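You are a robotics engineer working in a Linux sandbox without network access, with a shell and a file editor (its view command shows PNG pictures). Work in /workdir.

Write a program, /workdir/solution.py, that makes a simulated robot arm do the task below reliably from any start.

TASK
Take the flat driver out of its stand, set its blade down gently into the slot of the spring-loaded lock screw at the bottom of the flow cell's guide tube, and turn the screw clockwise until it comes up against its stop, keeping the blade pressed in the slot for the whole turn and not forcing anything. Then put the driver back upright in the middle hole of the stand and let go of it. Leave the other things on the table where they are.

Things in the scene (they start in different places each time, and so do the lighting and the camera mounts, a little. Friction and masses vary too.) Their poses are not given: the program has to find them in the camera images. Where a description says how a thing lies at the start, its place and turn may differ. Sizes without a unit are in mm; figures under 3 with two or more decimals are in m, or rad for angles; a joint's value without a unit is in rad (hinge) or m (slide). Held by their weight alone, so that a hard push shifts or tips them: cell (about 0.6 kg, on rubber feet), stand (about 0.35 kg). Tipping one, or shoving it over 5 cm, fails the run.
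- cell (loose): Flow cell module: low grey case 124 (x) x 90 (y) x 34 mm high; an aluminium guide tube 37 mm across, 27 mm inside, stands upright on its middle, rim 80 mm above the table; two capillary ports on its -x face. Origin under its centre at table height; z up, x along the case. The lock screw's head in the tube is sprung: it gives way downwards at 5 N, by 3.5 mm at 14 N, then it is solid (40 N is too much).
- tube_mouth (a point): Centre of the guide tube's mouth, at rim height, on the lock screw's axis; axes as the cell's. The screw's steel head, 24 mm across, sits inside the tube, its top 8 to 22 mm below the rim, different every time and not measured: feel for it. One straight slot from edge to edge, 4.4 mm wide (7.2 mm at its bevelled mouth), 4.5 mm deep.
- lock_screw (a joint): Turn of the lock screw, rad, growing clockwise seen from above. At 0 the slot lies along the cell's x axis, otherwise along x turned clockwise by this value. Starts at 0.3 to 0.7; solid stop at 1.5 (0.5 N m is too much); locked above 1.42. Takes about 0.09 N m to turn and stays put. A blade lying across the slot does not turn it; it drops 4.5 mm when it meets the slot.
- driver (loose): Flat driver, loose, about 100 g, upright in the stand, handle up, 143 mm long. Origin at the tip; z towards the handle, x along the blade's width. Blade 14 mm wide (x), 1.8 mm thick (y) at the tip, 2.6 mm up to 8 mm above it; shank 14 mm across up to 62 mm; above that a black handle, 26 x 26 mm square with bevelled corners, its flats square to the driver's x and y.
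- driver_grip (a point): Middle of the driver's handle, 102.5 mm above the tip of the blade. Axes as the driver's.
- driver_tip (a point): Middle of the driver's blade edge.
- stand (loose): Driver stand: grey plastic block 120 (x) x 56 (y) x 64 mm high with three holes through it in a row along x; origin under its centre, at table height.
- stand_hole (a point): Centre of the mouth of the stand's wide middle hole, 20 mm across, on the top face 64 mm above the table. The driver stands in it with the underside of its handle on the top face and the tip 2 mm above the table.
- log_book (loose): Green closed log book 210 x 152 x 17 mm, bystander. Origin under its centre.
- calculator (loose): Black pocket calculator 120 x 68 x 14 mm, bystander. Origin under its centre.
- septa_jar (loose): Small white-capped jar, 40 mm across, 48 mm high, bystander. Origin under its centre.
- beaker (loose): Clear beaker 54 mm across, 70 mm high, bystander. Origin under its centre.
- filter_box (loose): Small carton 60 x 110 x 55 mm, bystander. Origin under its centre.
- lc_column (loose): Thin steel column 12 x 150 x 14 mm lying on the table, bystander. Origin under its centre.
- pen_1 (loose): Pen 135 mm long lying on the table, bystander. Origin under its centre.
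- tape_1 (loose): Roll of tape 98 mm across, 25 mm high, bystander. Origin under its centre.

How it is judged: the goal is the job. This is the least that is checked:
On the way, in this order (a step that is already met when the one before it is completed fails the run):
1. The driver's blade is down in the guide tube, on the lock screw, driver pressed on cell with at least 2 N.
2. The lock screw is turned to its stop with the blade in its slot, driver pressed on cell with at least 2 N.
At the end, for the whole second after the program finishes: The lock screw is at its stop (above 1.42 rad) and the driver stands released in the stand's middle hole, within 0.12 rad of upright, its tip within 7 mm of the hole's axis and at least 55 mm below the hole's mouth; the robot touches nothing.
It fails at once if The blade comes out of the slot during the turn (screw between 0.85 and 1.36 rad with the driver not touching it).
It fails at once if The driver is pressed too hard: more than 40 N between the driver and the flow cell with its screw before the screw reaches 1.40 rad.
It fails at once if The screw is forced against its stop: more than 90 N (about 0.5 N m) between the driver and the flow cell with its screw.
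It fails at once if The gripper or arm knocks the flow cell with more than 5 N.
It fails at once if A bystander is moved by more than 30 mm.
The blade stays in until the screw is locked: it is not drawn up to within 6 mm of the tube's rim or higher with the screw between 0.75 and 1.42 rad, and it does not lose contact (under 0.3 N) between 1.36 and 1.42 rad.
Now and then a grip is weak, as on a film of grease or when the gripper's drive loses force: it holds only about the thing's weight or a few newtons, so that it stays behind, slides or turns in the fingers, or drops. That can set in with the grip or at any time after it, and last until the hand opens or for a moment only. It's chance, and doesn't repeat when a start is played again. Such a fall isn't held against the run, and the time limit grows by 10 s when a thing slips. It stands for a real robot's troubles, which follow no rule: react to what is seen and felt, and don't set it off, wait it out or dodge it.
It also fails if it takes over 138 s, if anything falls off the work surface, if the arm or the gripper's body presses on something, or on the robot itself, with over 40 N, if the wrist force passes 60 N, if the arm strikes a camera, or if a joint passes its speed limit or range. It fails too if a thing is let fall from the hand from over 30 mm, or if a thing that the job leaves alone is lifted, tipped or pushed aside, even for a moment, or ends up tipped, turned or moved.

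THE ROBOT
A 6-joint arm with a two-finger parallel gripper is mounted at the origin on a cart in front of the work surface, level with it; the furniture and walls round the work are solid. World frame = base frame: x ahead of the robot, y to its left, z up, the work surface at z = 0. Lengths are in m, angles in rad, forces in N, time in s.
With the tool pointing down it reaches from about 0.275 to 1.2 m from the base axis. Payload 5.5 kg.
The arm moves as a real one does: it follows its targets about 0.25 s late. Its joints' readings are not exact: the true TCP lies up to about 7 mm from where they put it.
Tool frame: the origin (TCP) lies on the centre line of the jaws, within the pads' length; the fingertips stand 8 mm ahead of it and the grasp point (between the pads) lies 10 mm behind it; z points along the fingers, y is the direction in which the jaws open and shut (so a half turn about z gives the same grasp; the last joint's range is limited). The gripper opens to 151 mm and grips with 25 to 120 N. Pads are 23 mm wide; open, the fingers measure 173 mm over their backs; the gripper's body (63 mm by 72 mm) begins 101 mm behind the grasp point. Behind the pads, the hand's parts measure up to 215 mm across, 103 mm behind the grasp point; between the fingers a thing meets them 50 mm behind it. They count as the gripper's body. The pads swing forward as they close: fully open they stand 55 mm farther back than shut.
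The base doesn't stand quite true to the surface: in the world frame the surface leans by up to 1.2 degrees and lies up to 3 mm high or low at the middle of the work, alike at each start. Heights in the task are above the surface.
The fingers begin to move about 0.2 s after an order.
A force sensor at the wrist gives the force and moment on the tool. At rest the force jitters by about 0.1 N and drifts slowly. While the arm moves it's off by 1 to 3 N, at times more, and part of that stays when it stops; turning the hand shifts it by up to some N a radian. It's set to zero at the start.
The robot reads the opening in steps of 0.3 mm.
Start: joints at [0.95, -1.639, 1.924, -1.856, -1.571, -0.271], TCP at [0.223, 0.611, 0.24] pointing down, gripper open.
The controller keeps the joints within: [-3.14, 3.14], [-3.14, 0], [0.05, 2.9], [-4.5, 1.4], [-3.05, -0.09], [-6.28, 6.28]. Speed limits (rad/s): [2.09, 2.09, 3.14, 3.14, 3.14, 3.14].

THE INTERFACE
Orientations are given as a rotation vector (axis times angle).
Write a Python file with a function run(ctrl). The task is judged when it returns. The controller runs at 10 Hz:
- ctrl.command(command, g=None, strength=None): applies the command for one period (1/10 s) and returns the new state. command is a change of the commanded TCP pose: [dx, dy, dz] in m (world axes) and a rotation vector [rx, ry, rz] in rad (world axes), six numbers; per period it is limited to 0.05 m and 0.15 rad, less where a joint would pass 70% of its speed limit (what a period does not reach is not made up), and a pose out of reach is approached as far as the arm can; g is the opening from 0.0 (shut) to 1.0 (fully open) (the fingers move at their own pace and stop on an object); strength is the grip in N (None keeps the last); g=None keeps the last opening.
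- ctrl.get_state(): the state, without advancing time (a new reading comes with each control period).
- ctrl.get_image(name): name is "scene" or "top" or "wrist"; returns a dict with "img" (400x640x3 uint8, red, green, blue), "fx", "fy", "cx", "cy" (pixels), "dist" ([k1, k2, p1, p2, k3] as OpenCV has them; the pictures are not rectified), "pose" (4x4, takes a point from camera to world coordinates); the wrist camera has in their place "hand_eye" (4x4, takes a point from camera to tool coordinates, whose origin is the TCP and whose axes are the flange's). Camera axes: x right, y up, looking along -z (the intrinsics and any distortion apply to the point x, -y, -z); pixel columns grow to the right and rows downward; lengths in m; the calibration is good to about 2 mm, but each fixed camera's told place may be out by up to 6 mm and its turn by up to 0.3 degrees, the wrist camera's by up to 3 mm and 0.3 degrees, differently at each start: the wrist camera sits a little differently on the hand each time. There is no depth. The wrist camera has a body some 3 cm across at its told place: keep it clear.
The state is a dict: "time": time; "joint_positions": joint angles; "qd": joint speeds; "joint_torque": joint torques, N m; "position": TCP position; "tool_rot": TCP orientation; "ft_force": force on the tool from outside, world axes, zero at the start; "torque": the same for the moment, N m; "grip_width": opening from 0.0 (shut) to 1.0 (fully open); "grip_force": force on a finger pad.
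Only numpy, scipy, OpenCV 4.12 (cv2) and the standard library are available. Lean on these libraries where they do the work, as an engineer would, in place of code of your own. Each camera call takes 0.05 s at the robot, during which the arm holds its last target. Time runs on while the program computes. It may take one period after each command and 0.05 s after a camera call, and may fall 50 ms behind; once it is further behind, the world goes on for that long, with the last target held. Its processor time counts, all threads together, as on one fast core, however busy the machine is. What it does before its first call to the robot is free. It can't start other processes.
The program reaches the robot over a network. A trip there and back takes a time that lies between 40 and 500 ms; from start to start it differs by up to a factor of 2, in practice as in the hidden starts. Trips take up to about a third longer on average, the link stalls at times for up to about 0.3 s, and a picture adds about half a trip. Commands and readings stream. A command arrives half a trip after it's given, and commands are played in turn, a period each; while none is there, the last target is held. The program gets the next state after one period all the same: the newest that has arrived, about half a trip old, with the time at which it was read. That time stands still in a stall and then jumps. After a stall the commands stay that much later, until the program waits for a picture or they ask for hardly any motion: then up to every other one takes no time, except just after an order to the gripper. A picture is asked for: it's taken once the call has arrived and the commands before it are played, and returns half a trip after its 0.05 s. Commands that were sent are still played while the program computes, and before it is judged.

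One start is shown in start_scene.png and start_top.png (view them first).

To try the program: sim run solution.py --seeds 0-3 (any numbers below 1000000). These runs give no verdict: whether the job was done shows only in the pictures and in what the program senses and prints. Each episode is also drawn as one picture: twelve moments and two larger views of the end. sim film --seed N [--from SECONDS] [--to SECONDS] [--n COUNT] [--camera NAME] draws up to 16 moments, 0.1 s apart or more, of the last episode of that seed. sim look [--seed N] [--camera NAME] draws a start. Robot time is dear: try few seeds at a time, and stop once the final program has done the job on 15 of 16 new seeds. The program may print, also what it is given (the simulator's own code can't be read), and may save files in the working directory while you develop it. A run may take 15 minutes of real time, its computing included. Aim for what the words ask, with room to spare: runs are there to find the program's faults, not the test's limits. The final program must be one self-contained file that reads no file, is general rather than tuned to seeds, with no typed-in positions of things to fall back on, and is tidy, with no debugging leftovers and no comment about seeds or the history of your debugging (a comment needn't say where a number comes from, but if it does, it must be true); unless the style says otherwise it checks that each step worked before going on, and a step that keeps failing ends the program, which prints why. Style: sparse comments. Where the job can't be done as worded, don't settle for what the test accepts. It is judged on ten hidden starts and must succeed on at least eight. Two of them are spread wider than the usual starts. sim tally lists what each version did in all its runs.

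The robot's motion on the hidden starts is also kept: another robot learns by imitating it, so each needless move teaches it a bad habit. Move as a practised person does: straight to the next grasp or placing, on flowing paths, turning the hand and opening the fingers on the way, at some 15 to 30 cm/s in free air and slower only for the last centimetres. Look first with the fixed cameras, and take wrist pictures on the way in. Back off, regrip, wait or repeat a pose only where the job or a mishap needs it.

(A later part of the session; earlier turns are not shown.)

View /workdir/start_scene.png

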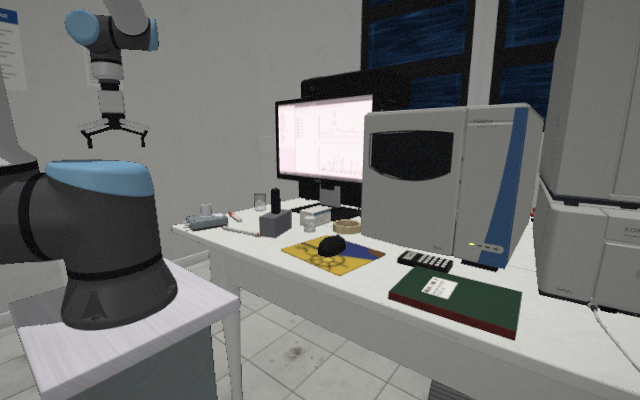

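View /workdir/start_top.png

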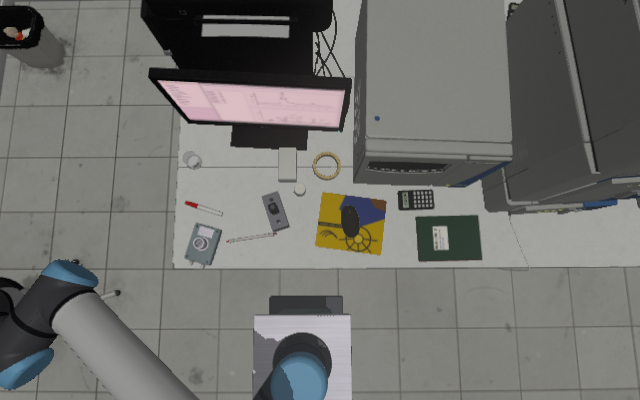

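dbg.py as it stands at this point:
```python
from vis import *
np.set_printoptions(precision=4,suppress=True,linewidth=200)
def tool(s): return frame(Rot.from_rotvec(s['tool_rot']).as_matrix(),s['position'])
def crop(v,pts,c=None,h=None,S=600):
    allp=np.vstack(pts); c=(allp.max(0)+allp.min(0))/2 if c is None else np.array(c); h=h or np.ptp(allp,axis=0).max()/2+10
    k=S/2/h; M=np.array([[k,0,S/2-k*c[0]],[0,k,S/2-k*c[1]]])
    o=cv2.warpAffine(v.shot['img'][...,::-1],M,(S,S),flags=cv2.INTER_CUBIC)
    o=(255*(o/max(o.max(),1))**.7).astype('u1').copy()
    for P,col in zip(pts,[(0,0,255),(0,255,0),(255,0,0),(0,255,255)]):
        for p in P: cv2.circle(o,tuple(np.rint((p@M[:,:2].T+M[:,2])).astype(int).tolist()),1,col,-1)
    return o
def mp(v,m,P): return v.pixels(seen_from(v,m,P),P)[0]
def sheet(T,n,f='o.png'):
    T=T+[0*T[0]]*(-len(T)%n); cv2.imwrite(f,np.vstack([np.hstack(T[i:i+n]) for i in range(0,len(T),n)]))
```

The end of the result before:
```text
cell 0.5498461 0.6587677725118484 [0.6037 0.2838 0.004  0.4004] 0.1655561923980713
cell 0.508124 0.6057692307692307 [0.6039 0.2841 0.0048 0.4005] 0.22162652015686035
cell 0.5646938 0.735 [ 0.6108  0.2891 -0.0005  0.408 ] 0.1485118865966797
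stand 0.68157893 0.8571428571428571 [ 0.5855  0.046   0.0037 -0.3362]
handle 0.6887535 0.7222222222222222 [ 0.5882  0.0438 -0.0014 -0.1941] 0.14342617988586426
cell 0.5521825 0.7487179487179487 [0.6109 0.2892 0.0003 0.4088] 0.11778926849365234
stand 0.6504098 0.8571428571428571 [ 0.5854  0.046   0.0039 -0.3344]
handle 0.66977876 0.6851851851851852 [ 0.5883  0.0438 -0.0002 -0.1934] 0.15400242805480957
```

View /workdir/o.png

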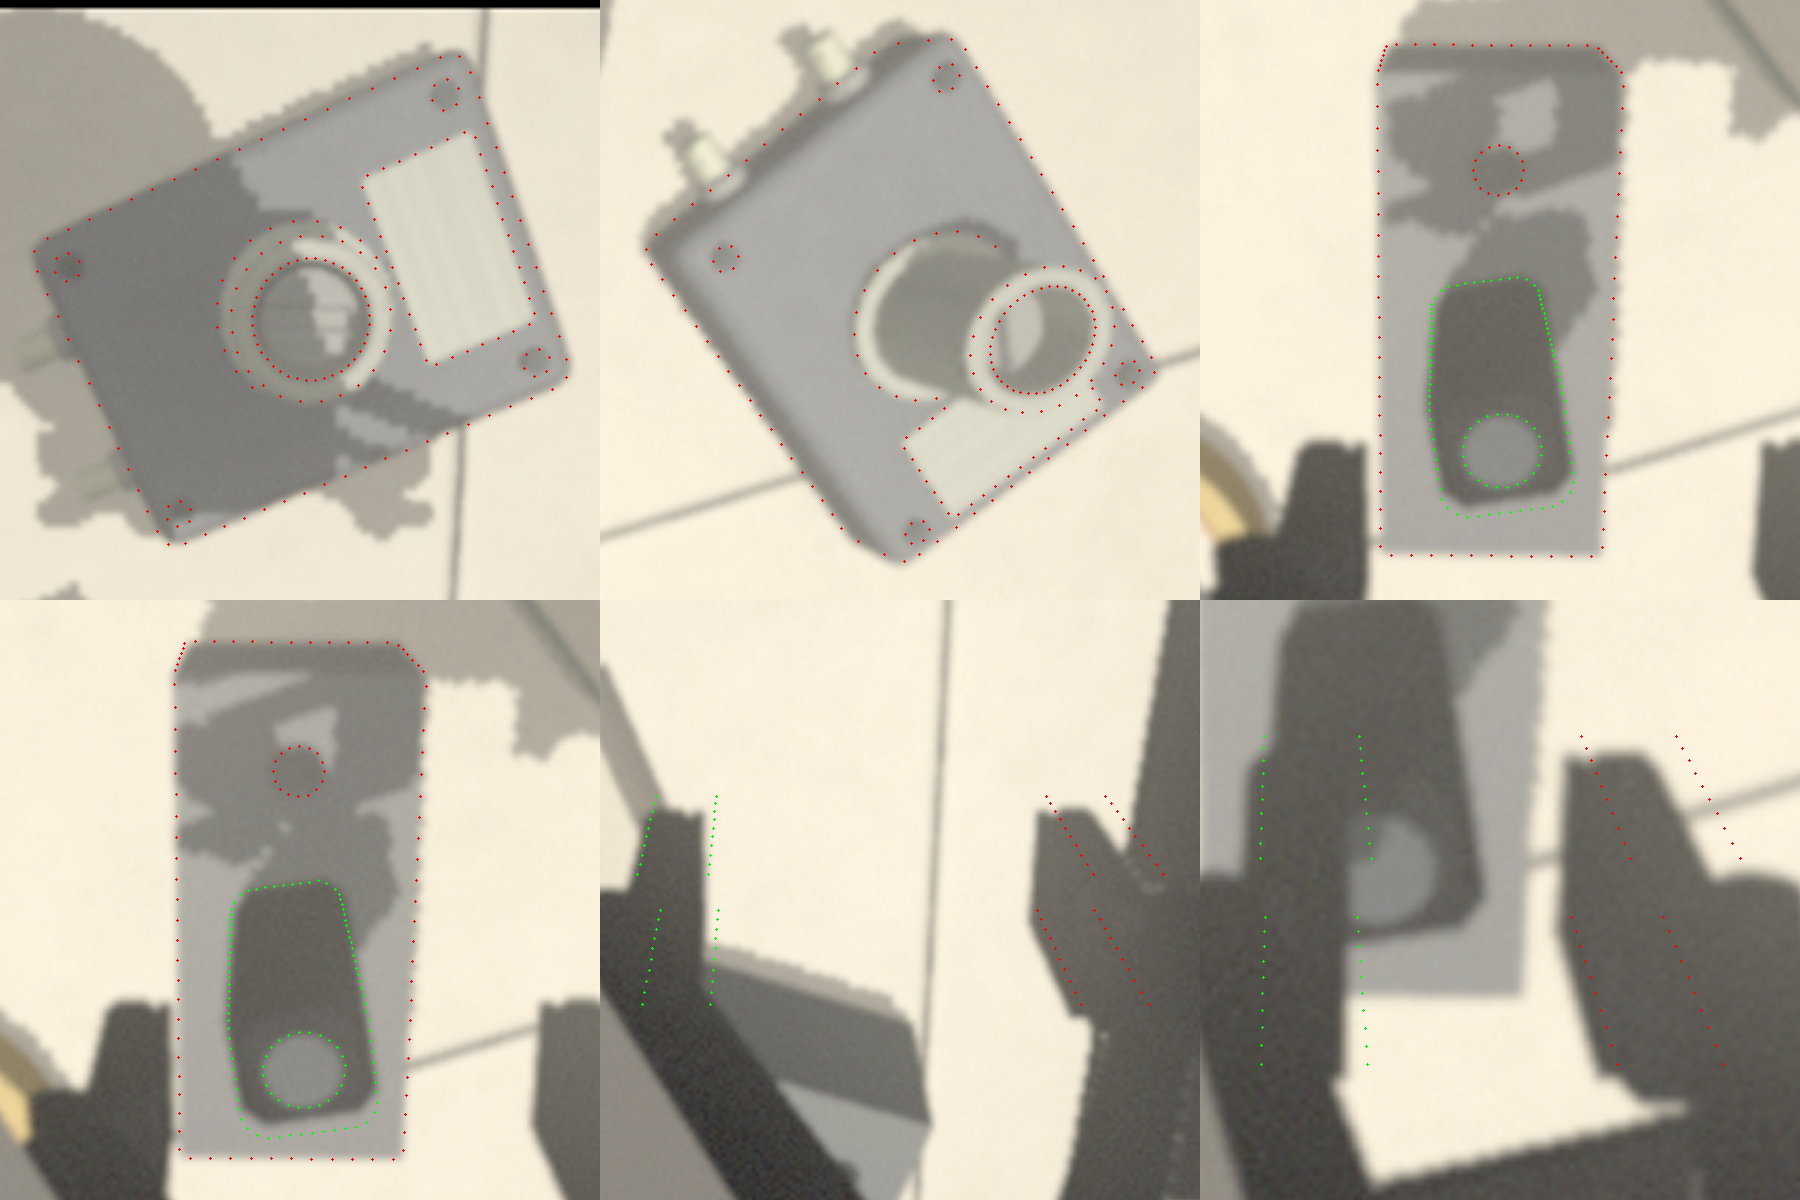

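```bash
cd /workdir; cat > t3.py <<'E'
import pickle,time,vis
from dbg import *
L,I=pickle.load(open('d/q.pkl','rb'));T=[]
for top in (130,133,136,139):
  def hm(eye): return np.concatenate([prism(rectangle(13, 13, 3.5), HANDLE_FOOT, top*MM, eye, step=2 * MM), circle(7.7 * MM, HANDLE_TOP, -1, 24)])
  for i in (2,3):
    im,s=I[i];v=View(im,tool(s)@im['hand_eye'])
    sc,h=search(v,hm,np.array([.5855,.046,.0058,-.33]),.005,np.arange(-7,8)*.1,.7);q,h=refine(v,hm,h,[.003,.003,.0001,.1]);print(top,sc,q,h)
  T.append(crop(v,[mp(v,hm,upright(h))]))
sheet(T,2)
E
python3 t3.py
cat > probe3.py <<'E'
import numpy as np, pickle, time
from scipy.spatial.transform import Rotation as Rot
def down(y): return Rot.from_euler('z',y)*Rot.from_euler('x',np.pi)
def run(ctrl):
    np.set_printoptions(precision=4,suppress=True,linewidth=200)
    s=ctrl.get_state(); L=[];I=[]
    P=s['position'].copy();R=Rot.from_rotvec(s['tool_rot'])
    def step(p,r,g=None):
        nonlocal P,R
        s=ctrl.command(np.r_[p-P,(r*R.inv()).as_rotvec()],g,60);P,R=p,r;L.append((s,P,R.as_rotvec(),g))
    def go(p,y,T,g=None):
        p=np.array(p);p0,r0=P,R;d=(down(y)*r0.inv()).as_rotvec();n=int(T*10)
        for i in range(1,n+1):
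            u=i/n;u=u*u*(3-2*u);step(p0+u*(p-p0),Rot.from_rotvec(u*d)*r0,g)
    def pic(n=9,name='wrist'):
        for i in range(n): step(P,R)
        im=ctrl.get_image(name);b=ctrl.get_state();I.append((im,b));print(b['time'],b['position']-P,b['grip_width'],b['grip_force'],b['ft_force'],b['torque'])
    c=np.array([.606,.286]);st=np.array([.587,.043])
    go([*c,.19],1.57,2.5,.4);pic()
    go([*c,.19],3.14,2);pic()
    go([*c,.19],4.71,2);pic()
    y=np.pi-.194
    go([*st,.19],y,2.2);pic()
    go([*st,.10],y,1.2);pic()
    go(P,y,1,0);pic()
    go([*st,.2],y,1.5);pic()
    go([*c,.2],np.pi-.1,2);pic()
    go([*c,.186],np.pi-.1,.5);pic()
    go([*st,.2],y,2);pic()
    pickle.dump((L,I),open('/workdir/d/q3.pkl','wb'))
E
sim run probe3.py --seeds 1; python3 - <<'E'
import pickle
from dbg import *
L,I=pickle.load(open('d/q3.pkl','rb'))
sheet([crop(View(im,im['hand_eye']),[np.zeros((1,2))],(345,185),85) for im,s in I[4:]],3,'o2.png')
E
```

View /workdir/o2.png

View /workdir/o.png

```text
130 0.707485 0.6862745098039216 [ 0.5861  0.0442  0.0058 -0.2273]
130 0.68728274 0.6470588235294118 [ 0.5864  0.0443  0.0058 -0.209 ]
133 0.75212663 0.8529411764705882 [ 0.5865  0.0442  0.0058 -0.197 ]
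133 0.76082313 0.7843137254901961 [ 0.5867  0.0442  0.0058 -0.2068]
136 0.7513372 0.8557692307692307 [ 0.5859  0.0443  0.0058 -0.2018]
136 0.7646825 0.7596153846153846 [ 0.586   0.0443  0.0058 -0.1928]
139 0.7384232 0.7264150943396226 [ 0.5862  0.0442  0.0058 -0.196 ]
139 0.74433184 0.7264150943396226 [ 0.5883  0.0437 -0.0004 -0.2058]
seed 1: ran (32.32 s)
  peaks (forces smoothed over 0.04 s; joint_speed as a share of its limit): {'wrist_N': 6.42, 'joint_speed': 0.36}
  printed:
    3.7083 [-0.  0.  0.] 0.39962864721485414 0.0 [ 0.1465  0.6787 -0.1027] [-0.0101 -0.0118  0.0009]
    7.1667 [ 0. -0.  0.] 0.39962864721485414 0.0 [ 0.0152  1.0351 -0.0503] [-0.0114 -0.0136 -0.0167]
    10.5917 [0. 0. 0.] 0.39962864721485414 0.0 [-0.7251  0.7085  0.0604] [-0.0115 -0.002  -0.0062]
    14.225 [-0.  0. -0.] 0.39962864721485414 0.0 [ 0.386   1.1522 -0.1633] [-0.0154 -0.0117 -0.0181]
    16.8333 [ 0. -0.  0.] 0.39962864721485414 0.0 [-0.2194  0.506   0.1242] [-0.0244 -0.0069 -0.0053]
    19.2 [ 0.0004 -0.      0.0004] 0.16096153846153846 59.32170072621375 [-0.2012  1.5494  4.7023] [ 0.3377  0.0169 -0.0119]
    22.15 [-0.0001  0.     -0.0001] 0.16096153846153846 59.64613262396597 [ 0.1608  0.8574 -0.907 ] [-0.0035 -0.0072 -0.0117]
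    25.5333 [-0.0001 -0.     -0.0001] 0.16096153846153846 59.65665280302346 [ 0.5124  0.7752 -0.9732] [-0.005  -0.0182 -0.0187]
    27.4 [-0.0001 -0.     -0.0001] 0.16096153846153846 59.65693732017826 [ 0.3258  0.5748 -0.9806] [-0.001  -0.0181 -0.0102]
    30.8917 [-0.0001  0.     -0.0001] 0.16096153846153846 59.6568751205632 [ 0.2129  1.4044 -1.0221] [-0.0124 -0.0177 -0.0231]
seed 1 drawn, picture: /workdir/pics/film_4_1.png
1 run
```

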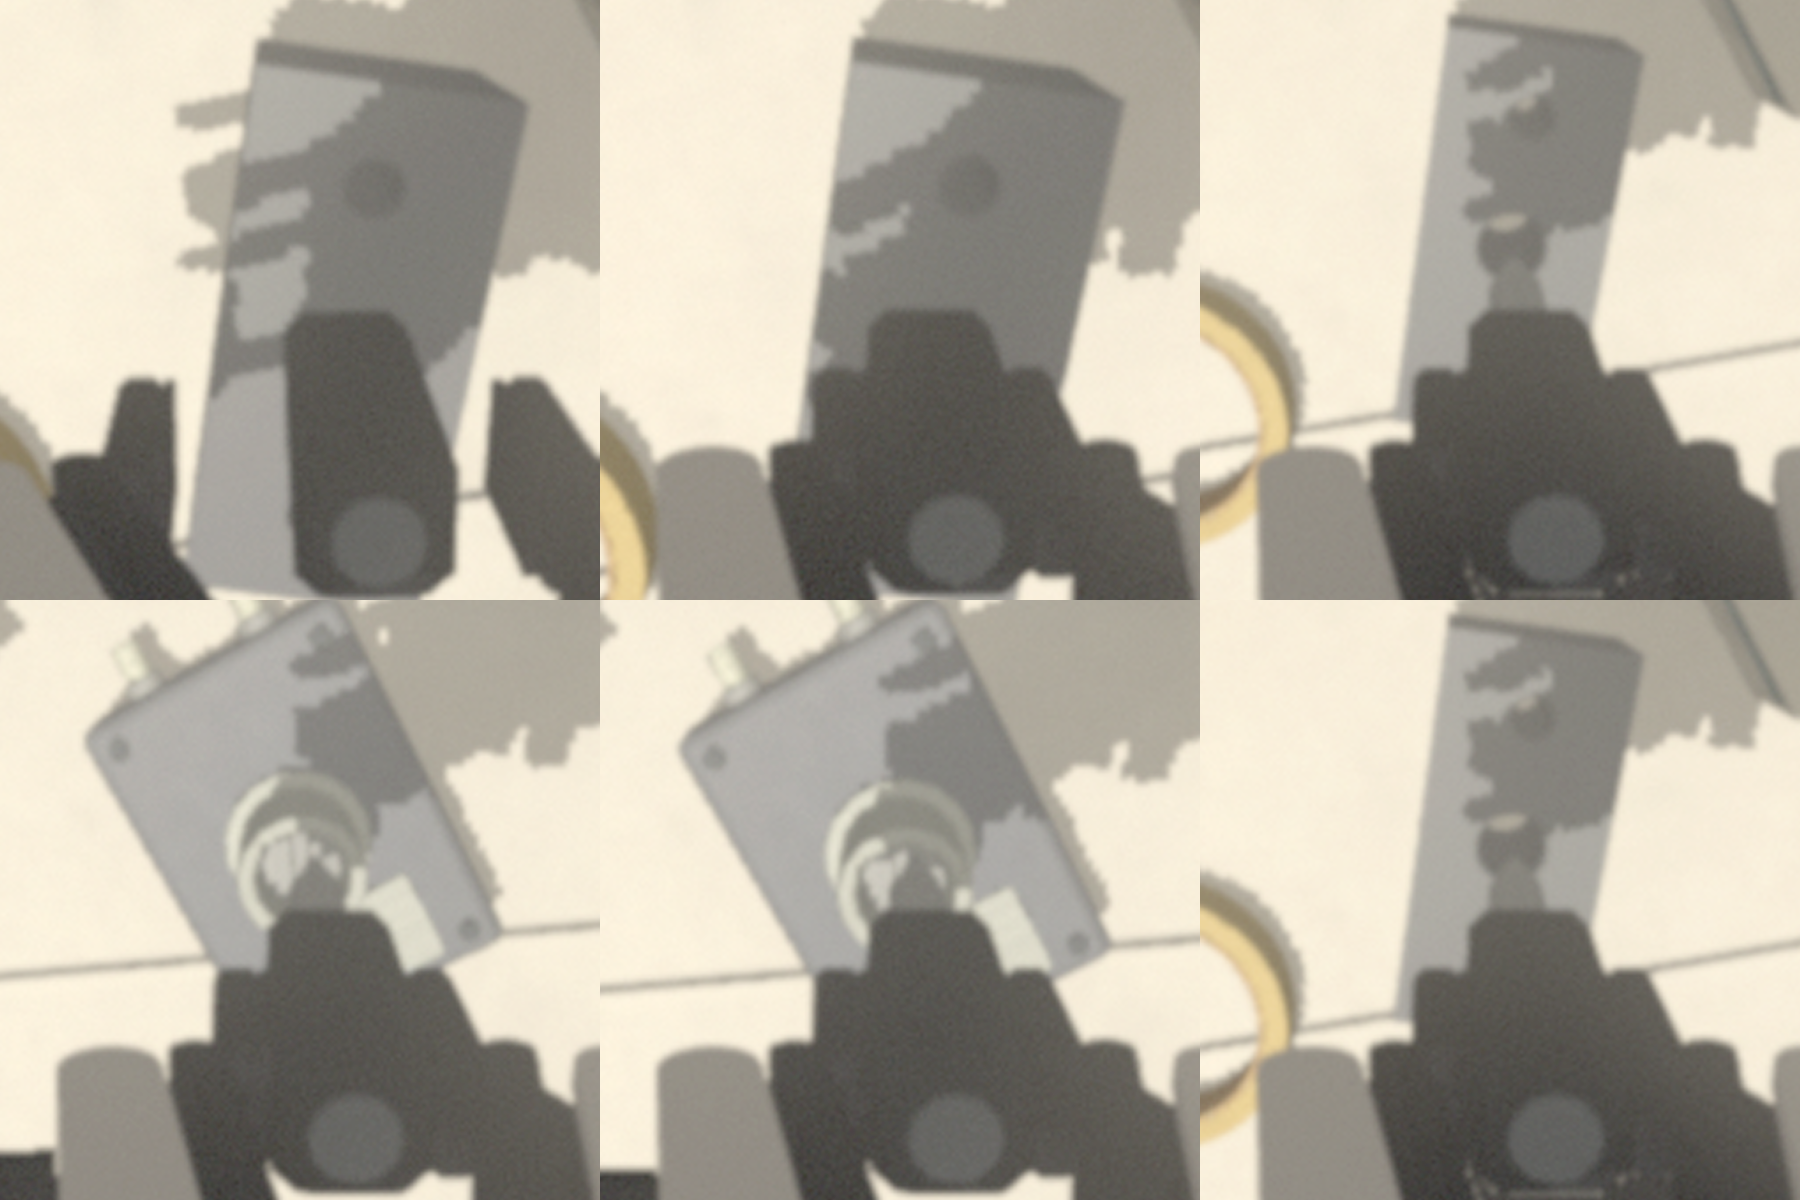

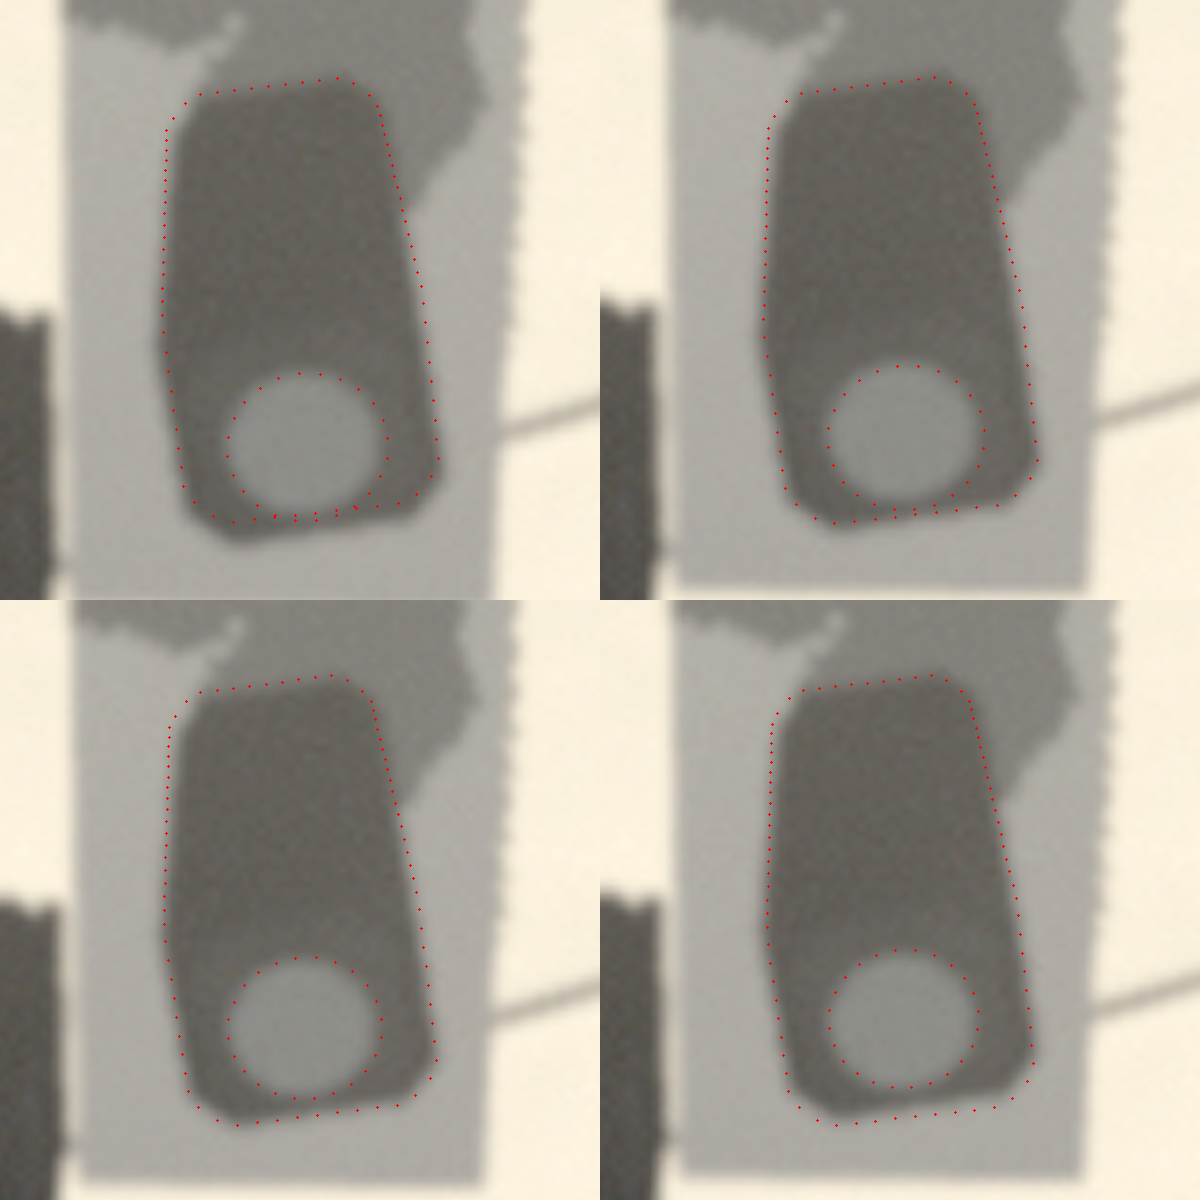

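```bash
cd /workdir; cat > t4.py <<'E'
import pickle,time,vis
from dbg import *
L,I=pickle.load(open('d/q3.pkl','rb'));T=[]
def cells(e,z=None):
  out=[]
  for i in (0,1,2,7,8):
    im,s=I[i];v=View(im,tool(s)@frame(np.eye(3),e)@im['hand_eye'])
    sc,c=search(v,cell_model,np.array([.606,.286,.004,.40]),.01,[0],1);q,c=refine(v,cell_model,c,[.005,.005,.005,.05]);
    m=c[:3]+[0,0,.08]; m2=v.eye+(m-v.eye)*(.084-v.eye[2])/(m[2]-v.eye[2])
    print(i,'%.2f'%q,c,m2);out.append((m2,tool(s)))
    if e[0]==0:T.append(crop(v,[mp(v,cell_model,upright(c))]))
  return out
o=cells([0,0,0])
A=np.vstack([np.hstack([np.eye(2),-t[:2,:2]]) for m,t in o[:3]]);b=np.hstack([m[:2] for m,t in o[:3]])
x=np.linalg.lstsq(A,b)[0];print(x,A@x-b);e=[*x[2:],0]
cells(e)
def pads(z0,hw=.0302):
    P=[]
    for s in (1,-1):
        P+=[line([.0115,s*hw,z0],[.0115,s*(hw+.008),z0],[1,0,0],MM),line([.0115,s*hw,z0],[-.0115,s*hw,z0],[0,-s,0],2*MM),line([.0115,s*(hw+.010),z0-.003],[.0115,s*(hw+.010),z0-.02],[0,s,0],2*MM)]
    return np.concatenate(P)
for i in (0,1,2,3):
    im,s=I[i];v=View(im,frame(np.eye(3),e)@im['hand_eye'])
    for z0 in (.002,):
        m=lambda eye:pads(z0)
        q,c=refine(v,m,[0,0],[.003,.003],lambda p:frame(np.eye(3),[*p,0]));print(q,c)
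    if i in(1,2,3):T.append(crop(v,[mp(v,m,np.eye(4))]))
sheet(T,4)
E
python3 t4.py
```

View /workdir/o.png

```text
0 0.68 [0.6036 0.2832 0.0033 0.3969] [0.6036 0.2834 0.084 ]
1 0.63 [0.61   0.2847 0.0036 0.4016] [0.6099 0.2847 0.084 ]
2 0.66 [0.6075 0.2907 0.0038 0.4062] [0.6075 0.2907 0.084 ]
7 0.43 [0.6083 0.2845 0.0078 0.388 ] [0.6094 0.2846 0.084 ]
8 0.43 [0.6084 0.2846 0.0076 0.3922] [0.6095 0.2847 0.084 ]
[0.6057 0.2869 0.0038 0.0021] [ 0.0001 -0.0003 -0.0003  0.0002  0.0003  0.0001]
0 0.68 [0.6056 0.287  0.0034 0.3978] [0.6056 0.2872 0.084 ]
1 0.61 [0.6062 0.2868 0.0037 0.4016] [0.6061 0.2867 0.084 ]
2 0.68 [0.6055 0.2869 0.0039 0.4063] [0.6055 0.2869 0.084 ]
7 0.42 [0.6056 0.2869 0.0052 0.3928] [0.606  0.2869 0.084 ]
8 0.42 [0.6047 0.287  0.0077 0.3922] [0.6058 0.2872 0.084 ]
0.9038461538461539 [ 0.002  -0.0001]
0.9230769230769231 [ 0.002  -0.0002]
0.9038461538461539 [ 0.002  -0.0001]
0.8269230769230769 [ 0.002  -0.0002]
```

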